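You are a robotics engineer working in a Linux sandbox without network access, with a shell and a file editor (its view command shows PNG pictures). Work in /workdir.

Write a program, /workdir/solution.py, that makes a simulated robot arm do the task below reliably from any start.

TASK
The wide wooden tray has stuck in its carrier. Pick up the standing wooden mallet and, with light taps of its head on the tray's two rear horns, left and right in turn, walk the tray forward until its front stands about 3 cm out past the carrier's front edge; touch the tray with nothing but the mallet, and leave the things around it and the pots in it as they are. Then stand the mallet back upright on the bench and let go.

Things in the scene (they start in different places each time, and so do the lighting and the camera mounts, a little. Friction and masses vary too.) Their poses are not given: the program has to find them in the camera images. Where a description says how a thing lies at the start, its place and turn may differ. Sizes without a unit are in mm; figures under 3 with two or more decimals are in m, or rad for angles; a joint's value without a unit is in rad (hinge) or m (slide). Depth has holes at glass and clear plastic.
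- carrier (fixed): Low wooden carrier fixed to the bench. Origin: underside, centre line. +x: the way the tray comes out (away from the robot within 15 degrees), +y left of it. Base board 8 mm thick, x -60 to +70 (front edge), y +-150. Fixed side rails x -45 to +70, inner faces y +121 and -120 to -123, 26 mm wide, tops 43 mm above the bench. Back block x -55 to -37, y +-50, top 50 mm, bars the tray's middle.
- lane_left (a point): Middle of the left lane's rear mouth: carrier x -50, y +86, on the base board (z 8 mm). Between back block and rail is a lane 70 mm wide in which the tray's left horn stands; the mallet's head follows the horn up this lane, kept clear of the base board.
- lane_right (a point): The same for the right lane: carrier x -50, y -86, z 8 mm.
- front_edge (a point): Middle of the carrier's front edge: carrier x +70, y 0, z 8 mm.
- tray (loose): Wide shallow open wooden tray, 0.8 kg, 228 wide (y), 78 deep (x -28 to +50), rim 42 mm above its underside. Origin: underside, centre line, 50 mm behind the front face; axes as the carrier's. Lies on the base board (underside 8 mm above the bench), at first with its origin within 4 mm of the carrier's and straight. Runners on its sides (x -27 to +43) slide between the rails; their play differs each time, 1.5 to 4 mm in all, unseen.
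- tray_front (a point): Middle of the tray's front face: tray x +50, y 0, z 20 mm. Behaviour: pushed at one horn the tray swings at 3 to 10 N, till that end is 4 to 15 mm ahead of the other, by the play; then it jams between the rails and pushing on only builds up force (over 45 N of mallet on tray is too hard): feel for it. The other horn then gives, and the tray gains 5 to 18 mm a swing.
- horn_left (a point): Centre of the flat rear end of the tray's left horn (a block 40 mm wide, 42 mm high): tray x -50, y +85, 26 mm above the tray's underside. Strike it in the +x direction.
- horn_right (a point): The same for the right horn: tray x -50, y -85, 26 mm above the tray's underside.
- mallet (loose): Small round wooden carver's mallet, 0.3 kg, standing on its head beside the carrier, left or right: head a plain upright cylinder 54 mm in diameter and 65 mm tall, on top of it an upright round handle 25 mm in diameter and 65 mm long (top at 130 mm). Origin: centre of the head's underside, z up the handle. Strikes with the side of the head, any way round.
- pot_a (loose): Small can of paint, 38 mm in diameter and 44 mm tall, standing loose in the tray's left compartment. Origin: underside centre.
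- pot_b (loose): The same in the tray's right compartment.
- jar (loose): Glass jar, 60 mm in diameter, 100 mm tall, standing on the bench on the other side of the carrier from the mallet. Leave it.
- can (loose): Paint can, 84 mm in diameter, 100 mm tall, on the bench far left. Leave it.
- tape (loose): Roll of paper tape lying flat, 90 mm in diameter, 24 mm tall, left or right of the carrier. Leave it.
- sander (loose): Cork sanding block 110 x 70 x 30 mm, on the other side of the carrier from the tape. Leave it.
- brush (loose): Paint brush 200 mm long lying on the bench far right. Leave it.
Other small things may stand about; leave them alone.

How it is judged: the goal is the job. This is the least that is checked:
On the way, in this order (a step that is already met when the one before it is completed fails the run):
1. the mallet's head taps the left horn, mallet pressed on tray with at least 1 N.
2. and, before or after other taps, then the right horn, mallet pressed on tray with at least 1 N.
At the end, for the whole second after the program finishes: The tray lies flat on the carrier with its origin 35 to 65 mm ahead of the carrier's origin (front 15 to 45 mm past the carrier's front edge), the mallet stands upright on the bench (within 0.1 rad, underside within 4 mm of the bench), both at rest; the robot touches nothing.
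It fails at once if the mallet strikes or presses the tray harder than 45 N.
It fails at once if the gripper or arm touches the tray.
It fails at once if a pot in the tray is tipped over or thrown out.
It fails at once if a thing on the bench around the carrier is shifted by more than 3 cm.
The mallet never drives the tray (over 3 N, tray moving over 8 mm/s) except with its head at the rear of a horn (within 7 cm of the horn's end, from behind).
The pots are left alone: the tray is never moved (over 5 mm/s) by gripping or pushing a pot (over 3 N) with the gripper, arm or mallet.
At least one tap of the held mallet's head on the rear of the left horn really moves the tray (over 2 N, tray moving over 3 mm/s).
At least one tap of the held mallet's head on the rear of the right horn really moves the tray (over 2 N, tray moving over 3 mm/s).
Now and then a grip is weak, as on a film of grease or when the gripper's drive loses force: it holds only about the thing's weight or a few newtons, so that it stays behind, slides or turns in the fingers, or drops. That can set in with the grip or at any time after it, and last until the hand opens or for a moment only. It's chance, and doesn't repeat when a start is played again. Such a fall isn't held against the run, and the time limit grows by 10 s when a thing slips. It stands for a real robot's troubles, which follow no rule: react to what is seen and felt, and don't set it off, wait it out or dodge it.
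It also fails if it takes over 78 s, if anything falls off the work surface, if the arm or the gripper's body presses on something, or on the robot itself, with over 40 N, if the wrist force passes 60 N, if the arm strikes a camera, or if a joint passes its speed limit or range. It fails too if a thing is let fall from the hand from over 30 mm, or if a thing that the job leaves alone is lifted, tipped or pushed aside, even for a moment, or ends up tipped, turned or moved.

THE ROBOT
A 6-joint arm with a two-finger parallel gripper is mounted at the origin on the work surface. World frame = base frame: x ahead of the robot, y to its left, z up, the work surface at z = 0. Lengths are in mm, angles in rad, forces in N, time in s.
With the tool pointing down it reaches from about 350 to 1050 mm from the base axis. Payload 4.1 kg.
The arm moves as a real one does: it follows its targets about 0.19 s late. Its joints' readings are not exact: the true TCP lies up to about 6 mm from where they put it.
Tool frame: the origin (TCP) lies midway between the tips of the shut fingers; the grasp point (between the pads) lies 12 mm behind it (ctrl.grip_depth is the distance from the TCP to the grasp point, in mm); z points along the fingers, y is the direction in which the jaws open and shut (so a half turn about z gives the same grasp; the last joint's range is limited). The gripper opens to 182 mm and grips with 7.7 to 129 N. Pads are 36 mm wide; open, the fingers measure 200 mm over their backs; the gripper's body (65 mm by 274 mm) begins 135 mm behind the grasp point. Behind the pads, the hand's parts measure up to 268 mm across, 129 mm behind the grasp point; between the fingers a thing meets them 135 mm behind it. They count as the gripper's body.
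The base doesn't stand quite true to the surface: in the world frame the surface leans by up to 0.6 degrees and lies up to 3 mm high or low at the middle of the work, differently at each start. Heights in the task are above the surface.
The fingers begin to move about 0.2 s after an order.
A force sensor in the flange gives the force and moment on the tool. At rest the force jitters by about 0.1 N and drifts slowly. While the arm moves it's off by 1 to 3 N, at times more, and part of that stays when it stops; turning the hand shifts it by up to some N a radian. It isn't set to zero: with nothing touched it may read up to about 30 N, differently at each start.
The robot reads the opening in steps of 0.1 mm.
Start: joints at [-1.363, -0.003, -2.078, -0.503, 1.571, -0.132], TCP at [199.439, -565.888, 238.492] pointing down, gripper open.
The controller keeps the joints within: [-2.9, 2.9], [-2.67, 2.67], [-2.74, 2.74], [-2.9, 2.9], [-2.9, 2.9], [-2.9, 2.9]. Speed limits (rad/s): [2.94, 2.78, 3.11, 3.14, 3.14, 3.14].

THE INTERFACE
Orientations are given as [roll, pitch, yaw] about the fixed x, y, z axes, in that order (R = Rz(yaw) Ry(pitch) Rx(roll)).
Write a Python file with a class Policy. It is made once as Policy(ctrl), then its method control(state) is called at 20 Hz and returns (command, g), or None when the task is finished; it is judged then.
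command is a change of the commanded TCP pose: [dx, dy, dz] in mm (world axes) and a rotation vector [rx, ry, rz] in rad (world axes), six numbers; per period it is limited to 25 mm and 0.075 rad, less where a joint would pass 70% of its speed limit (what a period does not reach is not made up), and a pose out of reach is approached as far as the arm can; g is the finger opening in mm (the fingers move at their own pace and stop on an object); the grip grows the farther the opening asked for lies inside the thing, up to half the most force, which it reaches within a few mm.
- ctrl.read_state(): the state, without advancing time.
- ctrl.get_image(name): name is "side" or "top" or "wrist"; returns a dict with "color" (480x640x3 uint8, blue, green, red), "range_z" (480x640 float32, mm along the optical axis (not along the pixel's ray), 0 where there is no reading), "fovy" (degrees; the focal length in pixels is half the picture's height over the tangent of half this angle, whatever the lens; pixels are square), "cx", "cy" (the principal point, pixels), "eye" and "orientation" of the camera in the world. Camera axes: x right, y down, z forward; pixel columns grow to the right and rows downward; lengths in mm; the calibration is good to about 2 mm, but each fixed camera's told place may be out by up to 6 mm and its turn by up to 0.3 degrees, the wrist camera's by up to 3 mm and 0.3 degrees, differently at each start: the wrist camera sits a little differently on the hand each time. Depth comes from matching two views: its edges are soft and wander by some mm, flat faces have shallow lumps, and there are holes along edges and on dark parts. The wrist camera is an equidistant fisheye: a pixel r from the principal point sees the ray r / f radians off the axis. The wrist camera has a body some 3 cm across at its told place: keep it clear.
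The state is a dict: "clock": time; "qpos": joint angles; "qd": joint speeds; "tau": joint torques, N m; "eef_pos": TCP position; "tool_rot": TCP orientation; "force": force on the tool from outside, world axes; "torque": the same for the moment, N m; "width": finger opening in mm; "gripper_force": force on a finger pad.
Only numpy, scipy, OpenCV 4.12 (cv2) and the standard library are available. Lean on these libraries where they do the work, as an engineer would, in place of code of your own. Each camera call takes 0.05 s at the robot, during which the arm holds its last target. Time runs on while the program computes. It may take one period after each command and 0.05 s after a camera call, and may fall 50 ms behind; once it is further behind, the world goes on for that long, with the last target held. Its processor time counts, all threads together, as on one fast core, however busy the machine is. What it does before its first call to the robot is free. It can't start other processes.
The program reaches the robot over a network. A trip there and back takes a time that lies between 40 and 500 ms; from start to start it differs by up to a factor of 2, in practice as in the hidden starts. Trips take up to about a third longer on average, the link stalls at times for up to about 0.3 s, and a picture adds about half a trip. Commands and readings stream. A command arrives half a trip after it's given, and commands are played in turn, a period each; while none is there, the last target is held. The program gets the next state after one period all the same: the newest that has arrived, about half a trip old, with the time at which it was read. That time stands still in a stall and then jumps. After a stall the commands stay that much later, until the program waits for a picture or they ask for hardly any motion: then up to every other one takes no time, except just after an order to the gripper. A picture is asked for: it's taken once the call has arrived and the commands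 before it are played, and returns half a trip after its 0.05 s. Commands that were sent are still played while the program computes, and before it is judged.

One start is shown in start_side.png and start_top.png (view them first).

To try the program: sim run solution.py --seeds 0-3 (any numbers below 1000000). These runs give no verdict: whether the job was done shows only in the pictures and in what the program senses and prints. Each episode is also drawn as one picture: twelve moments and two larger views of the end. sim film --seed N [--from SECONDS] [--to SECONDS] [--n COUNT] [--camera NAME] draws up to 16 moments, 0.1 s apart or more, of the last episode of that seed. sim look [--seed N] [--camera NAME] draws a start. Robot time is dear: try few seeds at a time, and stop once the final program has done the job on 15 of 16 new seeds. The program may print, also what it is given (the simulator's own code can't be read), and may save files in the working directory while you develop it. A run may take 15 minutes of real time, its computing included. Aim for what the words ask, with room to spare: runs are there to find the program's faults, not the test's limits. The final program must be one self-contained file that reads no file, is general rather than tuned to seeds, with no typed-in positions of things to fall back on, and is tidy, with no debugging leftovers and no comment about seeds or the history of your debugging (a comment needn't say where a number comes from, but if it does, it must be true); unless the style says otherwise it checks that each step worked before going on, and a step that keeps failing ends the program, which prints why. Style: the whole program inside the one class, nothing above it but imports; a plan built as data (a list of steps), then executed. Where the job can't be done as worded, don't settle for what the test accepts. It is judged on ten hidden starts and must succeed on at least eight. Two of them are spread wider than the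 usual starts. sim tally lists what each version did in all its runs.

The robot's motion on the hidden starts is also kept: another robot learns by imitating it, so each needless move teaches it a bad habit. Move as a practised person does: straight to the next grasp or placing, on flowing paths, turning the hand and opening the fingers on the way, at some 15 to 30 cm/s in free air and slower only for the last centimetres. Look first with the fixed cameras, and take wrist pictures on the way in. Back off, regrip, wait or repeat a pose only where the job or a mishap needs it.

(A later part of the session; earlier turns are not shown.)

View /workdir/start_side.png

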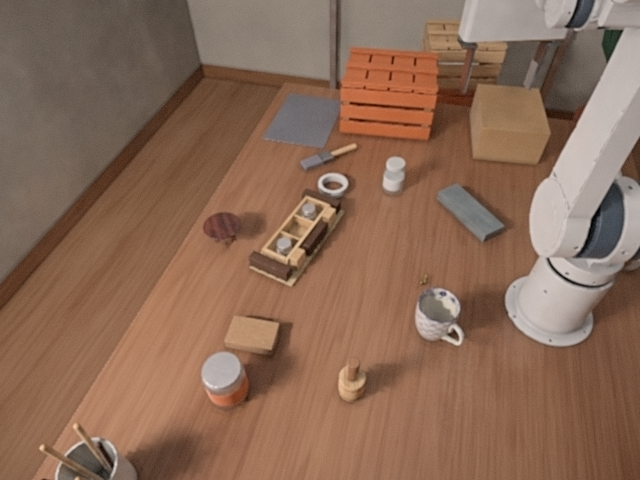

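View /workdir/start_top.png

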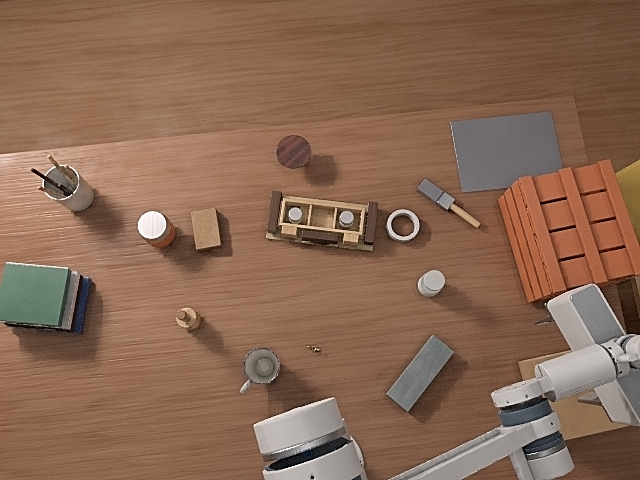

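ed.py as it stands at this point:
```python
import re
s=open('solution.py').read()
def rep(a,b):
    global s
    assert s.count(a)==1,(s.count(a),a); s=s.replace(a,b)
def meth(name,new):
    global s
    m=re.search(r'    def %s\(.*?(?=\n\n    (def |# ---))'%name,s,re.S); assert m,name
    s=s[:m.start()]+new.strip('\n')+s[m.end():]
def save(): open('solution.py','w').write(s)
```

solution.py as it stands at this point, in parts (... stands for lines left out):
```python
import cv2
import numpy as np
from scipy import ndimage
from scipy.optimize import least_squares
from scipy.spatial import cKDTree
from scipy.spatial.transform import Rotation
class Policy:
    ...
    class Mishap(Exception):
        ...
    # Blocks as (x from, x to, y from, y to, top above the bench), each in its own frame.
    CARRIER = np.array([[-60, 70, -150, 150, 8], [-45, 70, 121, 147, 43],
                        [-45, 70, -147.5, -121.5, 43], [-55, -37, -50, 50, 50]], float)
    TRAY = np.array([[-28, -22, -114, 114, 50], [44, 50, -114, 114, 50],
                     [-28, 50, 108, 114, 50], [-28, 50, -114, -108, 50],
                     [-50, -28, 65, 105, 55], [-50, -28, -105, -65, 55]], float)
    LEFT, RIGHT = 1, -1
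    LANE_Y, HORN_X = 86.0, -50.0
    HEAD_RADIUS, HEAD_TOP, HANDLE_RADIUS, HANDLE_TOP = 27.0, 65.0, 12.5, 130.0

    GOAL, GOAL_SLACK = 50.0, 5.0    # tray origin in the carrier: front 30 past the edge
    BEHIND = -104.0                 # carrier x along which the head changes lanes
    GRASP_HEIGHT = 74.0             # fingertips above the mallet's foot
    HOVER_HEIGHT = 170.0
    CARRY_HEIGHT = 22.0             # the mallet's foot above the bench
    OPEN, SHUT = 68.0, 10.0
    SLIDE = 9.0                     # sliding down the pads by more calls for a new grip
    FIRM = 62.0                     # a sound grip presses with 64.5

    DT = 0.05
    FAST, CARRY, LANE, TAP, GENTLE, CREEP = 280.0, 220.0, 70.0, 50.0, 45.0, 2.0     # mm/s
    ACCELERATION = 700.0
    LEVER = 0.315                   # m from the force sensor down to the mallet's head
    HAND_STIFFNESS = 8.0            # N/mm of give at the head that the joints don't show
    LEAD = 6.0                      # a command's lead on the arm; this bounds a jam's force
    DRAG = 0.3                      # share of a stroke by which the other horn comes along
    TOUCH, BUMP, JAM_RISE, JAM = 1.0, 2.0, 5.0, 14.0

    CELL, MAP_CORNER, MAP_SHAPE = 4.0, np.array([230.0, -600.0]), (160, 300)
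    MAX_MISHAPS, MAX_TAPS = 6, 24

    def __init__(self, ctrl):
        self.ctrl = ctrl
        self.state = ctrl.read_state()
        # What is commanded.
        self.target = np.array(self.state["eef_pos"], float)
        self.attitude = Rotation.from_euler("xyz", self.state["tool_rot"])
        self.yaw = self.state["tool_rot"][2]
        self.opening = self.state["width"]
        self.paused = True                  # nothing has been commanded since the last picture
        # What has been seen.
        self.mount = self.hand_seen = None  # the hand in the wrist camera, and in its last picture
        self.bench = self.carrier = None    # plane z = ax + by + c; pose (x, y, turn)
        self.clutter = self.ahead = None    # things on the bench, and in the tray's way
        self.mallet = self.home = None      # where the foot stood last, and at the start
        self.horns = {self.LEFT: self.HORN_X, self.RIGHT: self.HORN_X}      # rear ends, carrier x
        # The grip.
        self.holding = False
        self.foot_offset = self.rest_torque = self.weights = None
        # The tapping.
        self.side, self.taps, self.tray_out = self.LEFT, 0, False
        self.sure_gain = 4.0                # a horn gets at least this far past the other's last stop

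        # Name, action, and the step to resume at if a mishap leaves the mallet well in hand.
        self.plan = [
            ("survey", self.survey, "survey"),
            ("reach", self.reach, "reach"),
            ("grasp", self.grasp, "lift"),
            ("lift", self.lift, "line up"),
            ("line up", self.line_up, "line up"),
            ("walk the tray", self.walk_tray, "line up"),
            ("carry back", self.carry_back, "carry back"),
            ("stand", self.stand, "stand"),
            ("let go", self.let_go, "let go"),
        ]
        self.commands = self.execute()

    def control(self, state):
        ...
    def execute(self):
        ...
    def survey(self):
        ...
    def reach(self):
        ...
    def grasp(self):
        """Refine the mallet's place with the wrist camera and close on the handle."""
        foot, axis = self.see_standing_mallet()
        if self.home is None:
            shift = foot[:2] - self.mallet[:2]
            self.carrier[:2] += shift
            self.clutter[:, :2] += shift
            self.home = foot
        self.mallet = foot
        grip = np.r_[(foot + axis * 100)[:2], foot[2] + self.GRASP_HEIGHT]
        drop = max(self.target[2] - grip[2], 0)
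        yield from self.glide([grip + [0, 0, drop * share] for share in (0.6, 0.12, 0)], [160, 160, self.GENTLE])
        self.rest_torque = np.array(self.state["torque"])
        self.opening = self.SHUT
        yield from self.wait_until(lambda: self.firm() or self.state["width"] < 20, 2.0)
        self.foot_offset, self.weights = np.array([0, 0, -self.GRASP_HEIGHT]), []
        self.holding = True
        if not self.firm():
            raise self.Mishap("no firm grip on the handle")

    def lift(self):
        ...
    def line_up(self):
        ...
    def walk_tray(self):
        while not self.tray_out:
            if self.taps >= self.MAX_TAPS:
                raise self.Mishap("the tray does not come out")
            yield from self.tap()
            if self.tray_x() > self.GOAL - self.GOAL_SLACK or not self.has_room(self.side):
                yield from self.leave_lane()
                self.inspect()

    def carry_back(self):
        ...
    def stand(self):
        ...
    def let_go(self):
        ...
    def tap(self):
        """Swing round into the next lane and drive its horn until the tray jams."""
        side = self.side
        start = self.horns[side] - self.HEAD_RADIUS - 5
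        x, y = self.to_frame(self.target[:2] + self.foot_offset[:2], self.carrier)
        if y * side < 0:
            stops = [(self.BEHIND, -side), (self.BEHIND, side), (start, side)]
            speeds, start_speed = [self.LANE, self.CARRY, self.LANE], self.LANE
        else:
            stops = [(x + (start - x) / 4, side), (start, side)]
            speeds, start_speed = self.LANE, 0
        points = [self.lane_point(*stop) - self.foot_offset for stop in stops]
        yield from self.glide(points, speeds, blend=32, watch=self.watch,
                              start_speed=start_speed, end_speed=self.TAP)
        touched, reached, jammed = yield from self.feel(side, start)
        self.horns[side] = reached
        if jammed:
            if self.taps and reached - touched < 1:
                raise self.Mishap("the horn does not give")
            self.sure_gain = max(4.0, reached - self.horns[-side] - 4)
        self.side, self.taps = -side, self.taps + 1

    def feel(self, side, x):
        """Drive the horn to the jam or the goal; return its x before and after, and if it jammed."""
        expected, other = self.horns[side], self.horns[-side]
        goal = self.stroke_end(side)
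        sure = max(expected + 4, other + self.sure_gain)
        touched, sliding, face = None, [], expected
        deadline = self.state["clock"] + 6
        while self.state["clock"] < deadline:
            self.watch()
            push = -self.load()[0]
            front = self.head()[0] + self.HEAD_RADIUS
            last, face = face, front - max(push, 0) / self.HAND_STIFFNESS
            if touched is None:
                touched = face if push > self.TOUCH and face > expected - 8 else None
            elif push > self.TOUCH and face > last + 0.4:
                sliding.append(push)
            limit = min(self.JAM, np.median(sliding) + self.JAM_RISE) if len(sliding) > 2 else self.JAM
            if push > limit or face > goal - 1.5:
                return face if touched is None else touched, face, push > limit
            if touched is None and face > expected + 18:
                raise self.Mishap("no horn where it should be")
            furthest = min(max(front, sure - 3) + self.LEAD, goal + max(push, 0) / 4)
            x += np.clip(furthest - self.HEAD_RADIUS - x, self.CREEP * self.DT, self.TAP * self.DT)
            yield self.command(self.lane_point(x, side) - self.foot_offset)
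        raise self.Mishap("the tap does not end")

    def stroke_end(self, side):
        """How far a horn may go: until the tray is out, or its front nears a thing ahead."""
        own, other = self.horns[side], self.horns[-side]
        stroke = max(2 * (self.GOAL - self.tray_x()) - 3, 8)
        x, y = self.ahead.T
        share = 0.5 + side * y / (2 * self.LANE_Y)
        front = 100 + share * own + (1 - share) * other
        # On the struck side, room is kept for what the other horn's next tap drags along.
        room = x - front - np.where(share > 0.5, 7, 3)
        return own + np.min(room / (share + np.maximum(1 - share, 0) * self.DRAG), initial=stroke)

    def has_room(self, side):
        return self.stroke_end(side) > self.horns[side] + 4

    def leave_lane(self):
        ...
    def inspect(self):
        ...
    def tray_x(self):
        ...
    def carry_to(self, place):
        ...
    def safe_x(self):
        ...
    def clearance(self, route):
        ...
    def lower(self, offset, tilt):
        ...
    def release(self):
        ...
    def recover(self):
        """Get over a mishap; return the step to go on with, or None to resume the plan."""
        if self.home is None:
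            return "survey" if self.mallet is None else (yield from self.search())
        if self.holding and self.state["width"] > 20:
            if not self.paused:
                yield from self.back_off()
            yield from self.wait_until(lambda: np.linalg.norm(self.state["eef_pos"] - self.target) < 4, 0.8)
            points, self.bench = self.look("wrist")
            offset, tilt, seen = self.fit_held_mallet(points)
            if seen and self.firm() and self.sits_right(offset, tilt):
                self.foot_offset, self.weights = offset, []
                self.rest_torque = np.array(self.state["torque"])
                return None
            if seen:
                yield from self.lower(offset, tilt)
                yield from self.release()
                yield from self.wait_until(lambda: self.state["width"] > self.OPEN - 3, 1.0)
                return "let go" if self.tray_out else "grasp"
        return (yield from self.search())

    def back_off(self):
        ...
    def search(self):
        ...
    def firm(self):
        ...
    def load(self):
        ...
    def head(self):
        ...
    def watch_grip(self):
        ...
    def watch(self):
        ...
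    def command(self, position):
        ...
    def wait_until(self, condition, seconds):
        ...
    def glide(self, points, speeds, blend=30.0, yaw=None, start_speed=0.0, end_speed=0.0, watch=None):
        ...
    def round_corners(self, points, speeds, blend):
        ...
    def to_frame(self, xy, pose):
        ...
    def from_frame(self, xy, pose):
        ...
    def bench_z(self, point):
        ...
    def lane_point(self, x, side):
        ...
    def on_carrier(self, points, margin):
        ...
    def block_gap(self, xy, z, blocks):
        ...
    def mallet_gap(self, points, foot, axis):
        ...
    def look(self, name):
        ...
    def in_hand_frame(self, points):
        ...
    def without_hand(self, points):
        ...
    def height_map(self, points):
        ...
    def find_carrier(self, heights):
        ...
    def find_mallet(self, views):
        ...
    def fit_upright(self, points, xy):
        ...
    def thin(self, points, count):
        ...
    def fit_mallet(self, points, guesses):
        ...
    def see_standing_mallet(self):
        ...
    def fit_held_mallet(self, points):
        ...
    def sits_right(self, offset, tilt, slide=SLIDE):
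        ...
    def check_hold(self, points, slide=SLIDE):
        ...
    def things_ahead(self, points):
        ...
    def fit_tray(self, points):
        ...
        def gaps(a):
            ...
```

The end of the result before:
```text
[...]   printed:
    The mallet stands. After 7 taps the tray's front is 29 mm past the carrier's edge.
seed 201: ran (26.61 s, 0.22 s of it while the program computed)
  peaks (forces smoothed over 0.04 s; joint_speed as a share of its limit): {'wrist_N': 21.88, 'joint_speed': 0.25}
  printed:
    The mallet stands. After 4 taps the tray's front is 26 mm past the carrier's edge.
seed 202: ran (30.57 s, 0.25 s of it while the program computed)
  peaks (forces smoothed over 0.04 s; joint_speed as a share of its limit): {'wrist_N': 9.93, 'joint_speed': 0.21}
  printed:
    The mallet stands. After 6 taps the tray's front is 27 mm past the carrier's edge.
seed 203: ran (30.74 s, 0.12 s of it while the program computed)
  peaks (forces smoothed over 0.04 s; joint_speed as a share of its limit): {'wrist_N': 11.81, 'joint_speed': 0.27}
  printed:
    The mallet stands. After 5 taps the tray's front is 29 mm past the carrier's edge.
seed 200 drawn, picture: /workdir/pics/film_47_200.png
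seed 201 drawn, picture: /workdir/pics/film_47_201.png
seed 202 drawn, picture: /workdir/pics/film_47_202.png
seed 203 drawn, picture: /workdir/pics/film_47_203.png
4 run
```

```bash
cd /workdir; cat > e9.py <<'E'
from ed import *
rep('("lift", self.lift, "line up")','("lift", self.lift, "lift")')
rep('''                self.rest_torque = np.array(self.state["torque"])
                return None''','''                if self.target[2] + offset[2] > self.bench_z(self.target) + 8:
                    self.rest_torque = np.array(self.state["torque"])
                return None''')
save()
E
python3 e9.py; awk 'length>118' solution.py; sim run solution.py --seeds 300-307 | grep -v drawn;  sim run solution.py --seeds 308-315 | grep -v drawn; ls pics | grep "_3[01]"
```

```text
seed 300: ran (29.26 s, 0.18 s of it while the program computed)
  peaks (forces smoothed over 0.04 s; joint_speed as a share of its limit): {'wrist_N': 7.87, 'joint_speed': 0.27}
  printed:
    The mallet stands. After 5 taps the tray's front is 30 mm past the carrier's edge.
seed 301: ran (32.81 s, 0.17 s of it while the program computed)
  peaks (forces smoothed over 0.04 s; joint_speed as a share of its limit): {'wrist_N': 17.96, 'joint_speed': 0.27}
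  printed:
    The mallet stands. After 6 taps the tray's front is 30 mm past the carrier's edge.
seed 302: ran (28.46 s, 0.17 s of it while the program computed)
  peaks (forces smoothed over 0.04 s; joint_speed as a share of its limit): {'wrist_N': 17.33, 'joint_speed': 0.25}
  printed:
    The mallet stands. After 5 taps the tray's front is 27 mm past the carrier's edge.
seed 303: ran (32.55 s, 0.18 s of it while the program computed)
  peaks (forces smoothed over 0.04 s; joint_speed as a share of its limit): {'wrist_N': 9.85, 'joint_speed': 0.27}
  printed:
    The mallet stands. After 6 taps the tray's front is 28 mm past the carrier's edge.
seed 304: ran (29.82 s, 0.16 s of it while the program computed)
  peaks (forces smoothed over 0.04 s; joint_speed as a share of its limit): {'wrist_N': 9.57, 'joint_speed': 0.22}
  printed:
    The mallet stands. After 6 taps the tray's front is 29 mm past the carrier's edge.
seed 305: ran (36.41 s, 0.27 s of it while the program computed)
  peaks (forces smoothed over 0.04 s; joint_speed as a share of its limit): {'wrist_N': 20.23, 'joint_speed': 0.27}
  printed:
    The mallet stands. After 7 taps the tray's front is 29 mm past the carrier's edge.
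seed 306: ran (20.27 s, 0.2 s of it while the program computed)
  peaks (forces smoothed over 0.04 s; joint_speed as a share of its limit): {'wrist_N': 12.65, 'joint_speed': 0.19}
  printed:
    12.5 s, walk the tray: the mallet's foot has come down on something
    The mallet stands. After 1 taps the tray's front is 34 mm past the carrier's edge.
seed 307: ran (33.27 s, 0.3 s of it while the program computed)
  peaks (forces smoothed over 0.04 s; joint_speed as a share of its limit): {'wrist_N': 21.65, 'joint_speed': 0.23}
  printed:
    The mallet stands. After 7 taps the tray's front is 27 mm past the carrier's edge.
8 run
seed 308: ran (29.21 s, 0.18 s of it while the program computed)
  peaks (forces smoothed over 0.04 s; joint_speed as a share of its limit): {'wrist_N': 9.65, 'joint_speed': 0.26}
  printed:
    6.5 s, lift: the grip gave way
    The mallet stands. After 4 taps the tray's front is 37 mm past the carrier's edge.
seed 309: ran (25.96 s, 0.16 s of it while the program computed)
  peaks (forces smoothed over 0.04 s; joint_speed as a share of its limit): {'wrist_N': 21.81, 'joint_speed': 0.21}
  printed:
    The mallet stands. After 4 taps the tray's front is 28 mm past the carrier's edge.
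seed 310: ran (31.17 s, 0.12 s of it while the program computed)
  peaks (forces smoothed over 0.04 s; joint_speed as a share of its limit): {'wrist_N': 18.33, 'joint_speed': 0.25}
  printed:
    The mallet stands. After 6 taps the tray's front is 28 mm past the carrier's edge.
seed 311: ran (33.3 s, 0.12 s of it while the program computed)
  peaks (forces smoothed over 0.04 s; joint_speed as a share of its limit): {'wrist_N': 21.59, 'joint_speed': 0.21}
  printed:
    The mallet stands. After 7 taps the tray's front is 28 mm past the carrier's edge.
seed 312: ran (28.57 s, 0.3 s of it while the program computed)
  peaks (forces smoothed over 0.04 s; joint_speed as a share of its limit): {'wrist_N': 18.45, 'joint_speed': 0.31}
  printed:
    4.7 s, lift: the grip gave way
    The mallet stands. After 4 taps the tray's front is 28 mm past the carrier's edge.
seed 313: ran (37.48 s, 0.13 s of it while the program computed)
  peaks (forces smoothed over 0.04 s; joint_speed as a share of its limit): {'wrist_N': 17.23, 'joint_speed': 0.25}
  printed:
    The mallet stands. After 8 taps the tray's front is 28 mm past the carrier's edge.
seed 314: ran (28.56 s, 0.17 s of it while the program computed)
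  peaks (forces smoothed over 0.04 s; joint_speed as a share of its limit): {'wrist_N': 16.34, 'joint_speed': 0.22}
  printed:
    The mallet stands. After 5 taps the tray's front is 28 mm past the carrier's edge.
seed 315: ran (32.4 s, 0.14 s of it while the program computed)
  peaks (forces smoothed over 0.04 s; joint_speed as a share of its limit): {'wrist_N': 16.43, 'joint_speed': 0.23}
  printed:
    The mallet stands. After 6 taps the tray's front is 27 mm past the carrier's edge.
8 run
film_30_0.png
film_30_1.png
film_30_2.png
film_30_3.png
film_30_4.png
film_30_5.png
film_55_300.png
film_55_301.png
film_55_302.png
film_55_303.png
film_55_304.png
film_55_305.png
film_55_306.png
film_55_307.png
film_63_308.png
film_63_309.png
film_63_310.png
film_63_311.png
film_63_312.png
film_63_313.png
film_63_314.png
film_63_315.png
```

View /workdir/pics/film_55_306.png

```bash
cd /workdir; sim film --seed 306 --from 7.5 --to 15 --n 16 --camera wrist; python3 dev.py; sim run run.py --seeds 306;  sim run run.py --seeds 308
```

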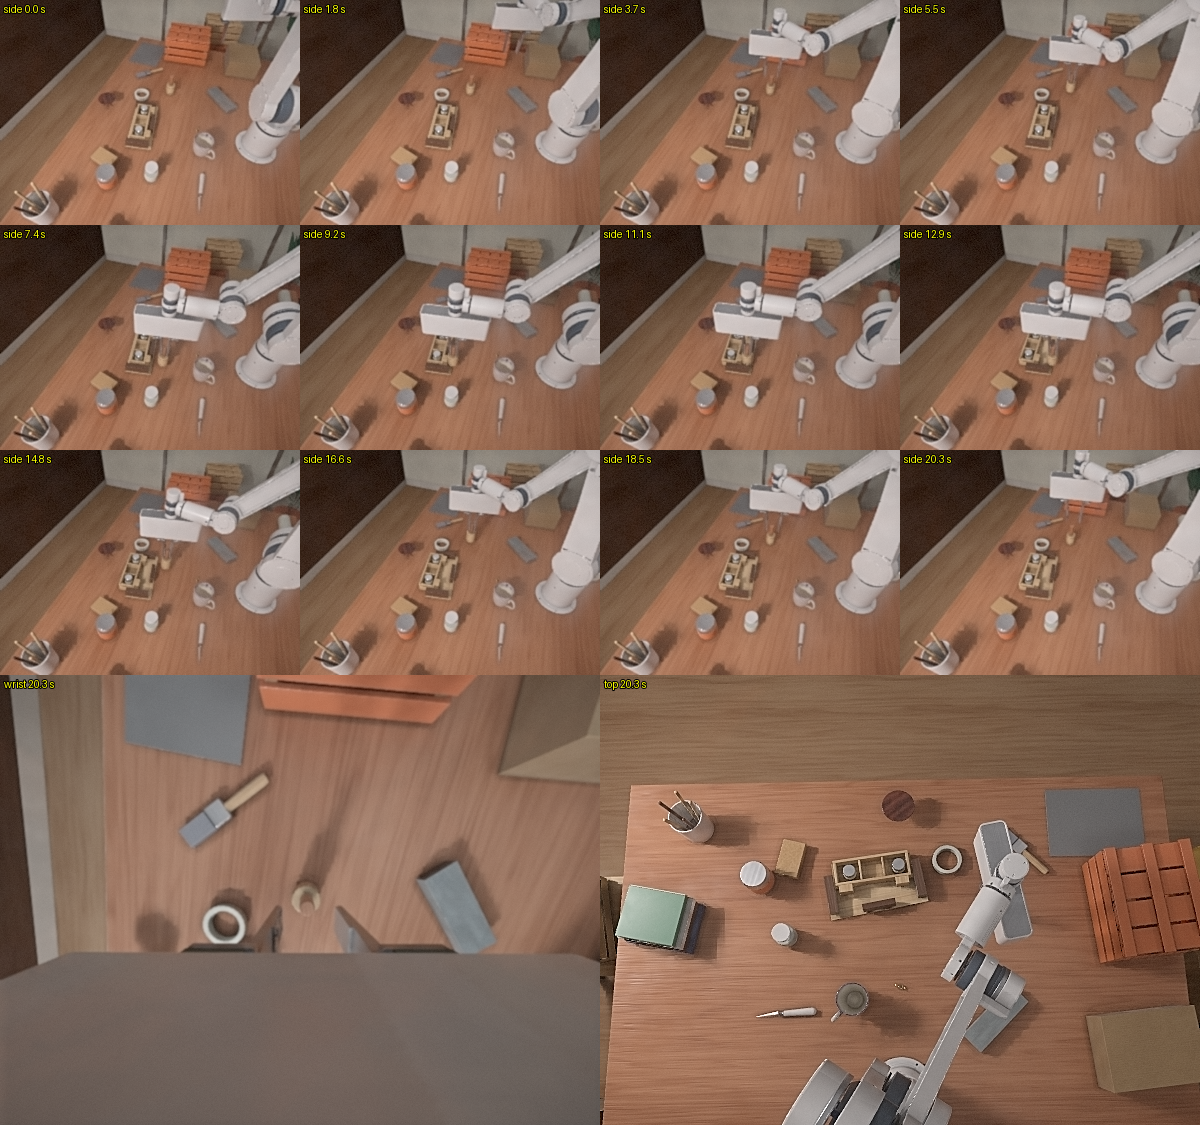

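```text
picture: /workdir/pics/part_1_306.png
seed 306: ran (30.08 s, 0.21 s of it while the program computed)
  peaks (forces smoothed over 0.04 s; joint_speed as a share of its limit): {'wrist_N': 14.58, 'joint_speed': 0.19}
  printed:
      stand [-8.   3.   2.2] [ 0.005 -0.001  1.   ] h -0.5
      held [ -0.9   1.7 -76.1] 0.024 True
      tray 0.0 -> 2.4 [-47.3 -47.9] [ 6.9900e-01 -1.0904e+01 -6.0000e-03]
      held [ -1.9   0.7 -76.3] 0.023 True
      8.2-8.9 side 1 exp -47.3 touch -47.0 end -42.1 jam 1 F 8.4
      10.4-11.3 side -1 exp -47.9 touch -39.6 end -32.9 jam 1 F 7.7
      13.0-13.9 side 1 exp -42.1 touch -35.4 end -26.4 jam 1 F 6.9
      15.7-16.8 side -1 exp -32.9 touch -25.3 end -16.8 jam 1 F 6.9
      18.9-19.9 side 1 exp -26.4 touch -18.3 end -9.6 jam 1 F 6.7
      22.2-23.4 side -1 exp -16.8 touch -9.5 end 0.6 jam 1 F 8.7
      tray 45.5 -> 48.0 [-4.2  0.1] [0. 0. 0.]
      held [ -1.7   0.2 -76.3] 0.02 True
      held [ -0.8   0.7 -76.4] 0.014 True
      stand [-0.8 -1.9 -0.4] [0.008 0.006 1.   ] h -0.4
    The mallet stands. After 6 taps the tray's front is 28 mm past the carrier's edge.
    {'survey': 0.0, 'reach': 0.5, 'grasp': 2.7, 'lift': 4.5, 'line up': 5.2, 'walk the tray': 7.6, 'carry back': 24.9, 'stand': 26.2, 'let go': 27.3} carrier [5.8474e+02 6.2100e+01 1.7000e-01] home [ 518. -249.   -1.]
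    r_2409_-205
seed 306 drawn, picture: /workdir/pics/film_64_306.png
1 run
seed 308: ran (28.15 s, 0.32 s of it while the program computed)
  peaks (forces smoothed over 0.04 s; joint_speed as a share of its limit): {'wrist_N': 9.7, 'joint_speed': 0.26}
  printed:
      stand [  9.6 -10.8  -4.6] [-0.005 -0.003  1.   ] h -0.2
      held [  2.2  -1.6 -76. ] 0.014 True
      tray 0.0 -> -3.6 [-53.8 -53.5] [-1.909  4.53   0.036]
      held [  2.3  -0.6 -76. ] 0.02 True
      9.0-9.9 side 1 exp -53.8 touch -52.6 end -42.2 jam 1 F 6.9
      11.3-12.4 side -1 exp -53.5 touch -50.6 end -30.8 jam 1 F 9.4
      14.1-15.3 side 1 exp -42.2 touch -36.0 end -16.5 jam 1 F 6.7
      17.3-18.7 side -1 exp -30.8 touch -25.3 end 1.3 jam 1 F 6.7
      21.1-21.8 side 1 exp -16.5 touch -6.5 end -5.7 jam 0 F 1.1
      tray 47.8 -> 49.5 [-6.1  5.1] [0. 0. 0.]
      held [  2.   -1.2 -76.1] 0.012 True
      held [  2.1  -1.6 -76.1] 0.016 True
      stand [ 1.3  0.2 -0.1] [-0.005  0.006  1.   ] h -0.4
    The mallet stands. After 5 taps the tray's front is 30 mm past the carrier's edge.
    {'survey': 0.0, 'reach': 0.5, 'grasp': 4.5, 'lift': 6.4, 'line up': 7.1, 'walk the tray': 8.6, 'carry back': 23.0, 'stand': 24.3, 'let go': 25.4} carrier [591.64   3.74   0.  ] home [407. 282.  -2.]
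    r_2175_-196
seed 308 drawn, picture: /workdir/pics/film_65_308.png
1 run
```

View /workdir/pics/part_1_306.png

```bash
cd /workdir; python3 an.py r_2409_-205
```

View /workdir/pics/plot.png

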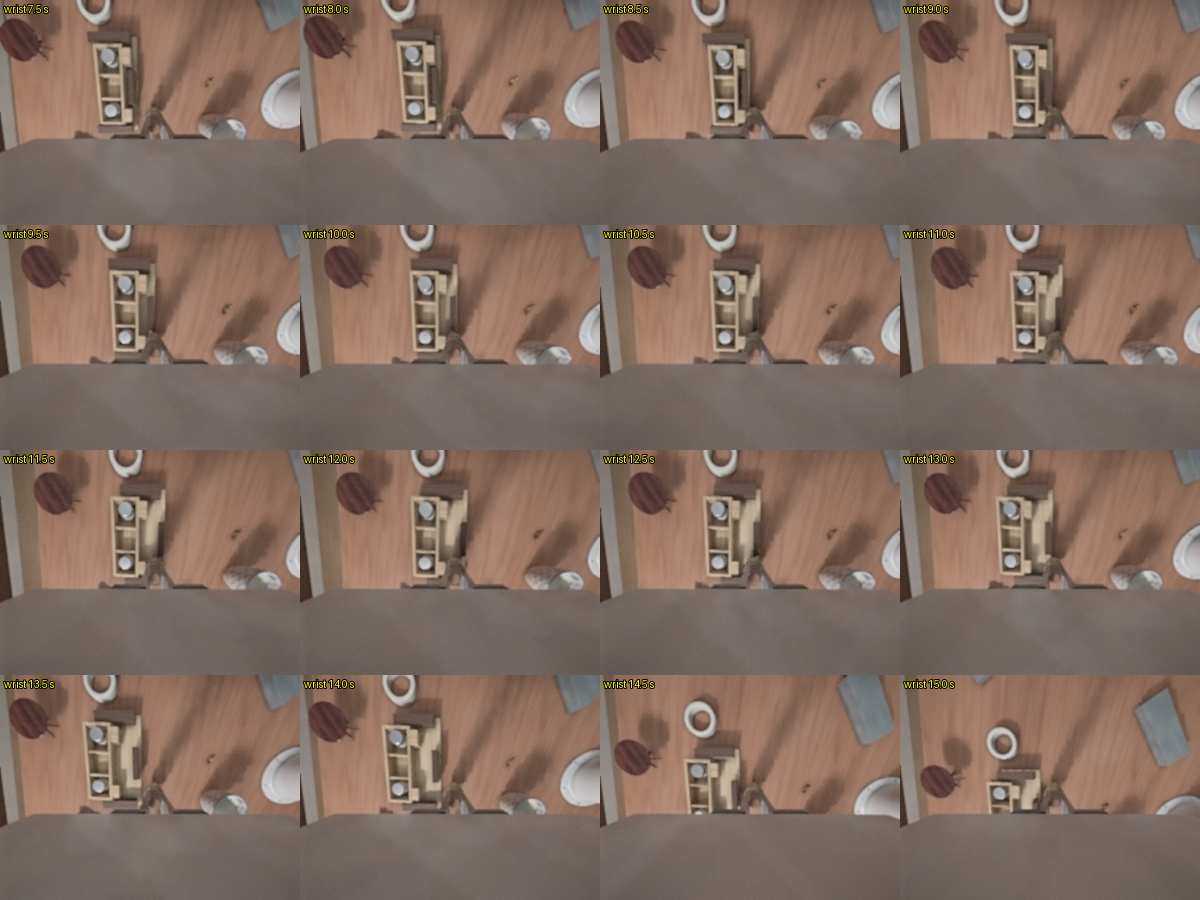

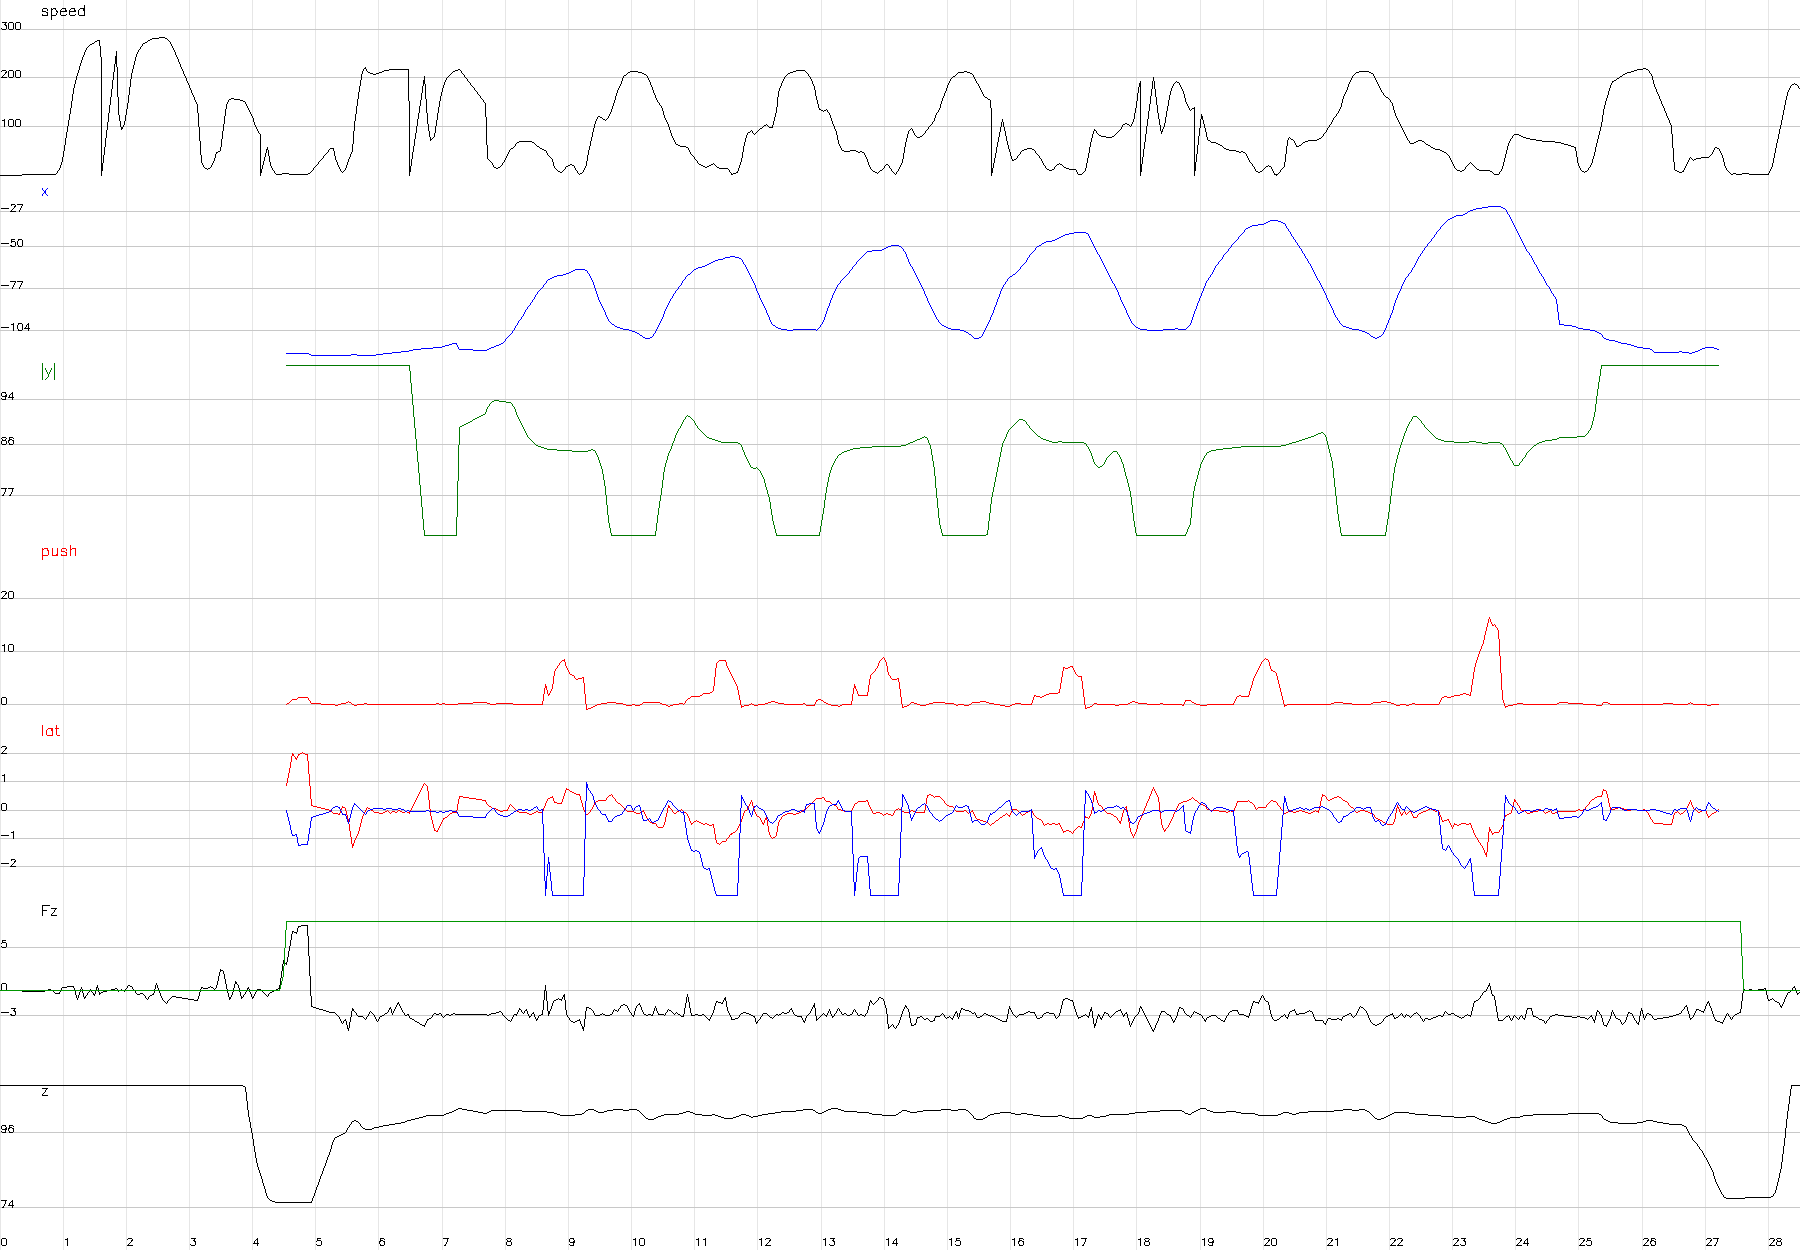

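```bash
cd /workdir; cat > e10.py <<'E'
from ed import *
meth('stroke_end','''
    def stroke_end(self, side):
        """How far a horn may go, even if the jam gives way and the whole tray slides along."""
        own, other = self.horns[side], self.horns[-side]
        out = self.GOAL + self.HORN_X
        end = min(max(2 * out - other - 3, own + 8), out + 5, max(own, other) + self.MAX_GAIN)
        # On the struck side, room is kept for what the other horn's next tap drags along.
        x, y = self.ahead.T
        return np.min(x - self.TRAY_DEPTH - np.where(side * y > -50, 7, 0), initial=end)
''')
rep("    DRAG = 0.3                      # share of a stroke by which the other horn comes along\n","    MAX_GAIN = 17.0                 # one tap takes its horn at most this far past the other\n")
rep("LANE_Y, HORN_X = 86.0, -50.0","LANE_Y, HORN_X, TRAY_DEPTH = 86.0, -50.0, 100.0")
rep("1.0, 2.0, 5.0, 14.0","1.0, 2.0, 4.0, 14.0")
rep("np.median(sliding) + self.JAM_RISE","np.median(sliding[:5]) + self.JAM_RISE")
rep("face > expected + 18:","face > max(expected, other) + 10:")
rep("self.sure_gain = max(4.0, reached - self.horns[-side] - 4)","self.sure_gain = np.clip(reached - self.horns[-side] - 4, 4, 8)")
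rep("            if self.tray_x() > self.GOAL - self.GOAL_SLACK or not self.has_room(self.side):\n                yield","            # By touch the tray seems further back than it is, as the other horn comes along.\n            if self.tray_x() + 2 > self.GOAL - self.GOAL_SLACK or not self.has_room(self.side):\n                yield")
save()
E
python3 e10.py; python3 dev.py; for s in 306 308 300 3; do sim run run.py --seeds $s | grep -v "held\|stand \[\|survey\|drawn"; done
```

```text
seed 306: ran (13.25 s, 0.27 s of it while the program computed)
  peaks (forces smoothed over 0.04 s; joint_speed as a share of its limit): {'wrist_N': 7.39, 'joint_speed': 0.2}
  printed:
    5.7 s, line up: the grip gave way
    9.6 s, lift: the grip gave way
    10.2 s, lift: the mallet has slipped in the fingers
    10.6 s, lift: the mallet has slipped in the fingers
    11.0 s, lift: the mallet has slipped in the fingers
    11.4 s, lift: the mallet has slipped in the fingers
    11.8 s, lift: the mallet has slipped in the fingers
    Giving up: 'lift' keeps failing (the mallet has slipped in the fingers).
    r_2409_-205
1 run
seed 308: ran (10.81 s, 0.31 s of it while the program computed)
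  peaks (forces smoothed over 0.04 s; joint_speed as a share of its limit): {'wrist_N': 5.92, 'joint_speed': 0.26}
  printed:
    7.0 s, lift: the mallet has slipped in the fingers
    7.5 s, lift: the mallet has slipped in the fingers
    7.9 s, lift: the mallet has slipped in the fingers
    8.3 s, lift: the mallet has slipped in the fingers
    8.7 s, lift: the mallet has slipped in the fingers
    9.0 s, lift: the mallet has slipped in the fingers
    9.4 s, lift: the mallet has slipped in the fingers
    Giving up: 'lift' keeps failing (the mallet has slipped in the fingers).
    r_2175_-196
1 run
seed 300: ran (29.01 s, 0.22 s of it while the program computed)
  peaks (forces smoothed over 0.04 s; joint_speed as a share of its limit): {'wrist_N': 8.15, 'joint_speed': 0.27}
  printed:
      tray 0.0 -> 0.7 [-49.2 -49.4] [-6.528 -2.978 -0.024]
      9.3-10.2 side 1 exp -49.2 touch -46.9 end -39.4 jam 1 F 5.7
      11.7-12.8 side -1 exp -49.4 touch -42.1 end -28.3 jam 1 F 5.5
      14.5-15.6 side 1 exp -39.4 touch -31.3 end -16.4 jam 1 F 7.5
      17.6-18.8 side -1 exp -28.3 touch -20.8 end -2.7 jam 1 F 6.1
      21.2-21.9 side 1 exp -16.4 touch -8.2 end -1.4 jam 0 F 1.1
      tray 48.0 -> 47.9 [-1.8 -2.4] [0. 0. 0.]
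    The mallet stands. After 5 taps the tray's front is 28 mm past the carrier's edge.
    r_2208_14
1 run
seed 3: ran (27.39 s, 0.18 s of it while the program computed)
  peaks (forces smoothed over 0.04 s; joint_speed as a share of its limit): {'wrist_N': 16.53, 'joint_speed': 0.24}
  printed:
      tray 0.0 -> -5.0 [-54.5 -55.5] [-2.802e+00 -8.416e+00  1.000e-03]
      ahead 197 [ 105. -119.]
      7.2-8.1 side 1 exp -54.5 touch -53.7 end -45.0 jam 1 F 6.2
      9.5-10.7 side -1 exp -55.5 touch -51.8 end -33.5 jam 1 F 7.5
      12.3-13.5 side 1 exp -45.0 touch -41.6 end -21.7 jam 1 F 9.4
      15.4-16.8 side -1 exp -33.5 touch -30.3 end -9.0 jam 1 F 9.7
      19.1-20.3 side 1 exp -21.7 touch -15.9 end 4.5 jam 0 F 1.9
      tray 47.8 -> 50.0 [ 6.2 -6.3] [0. 0. 0.]
    The mallet stands. After 5 taps the tray's front is 30 mm past the carrier's edge.
    r_2056_-138
1 run
```

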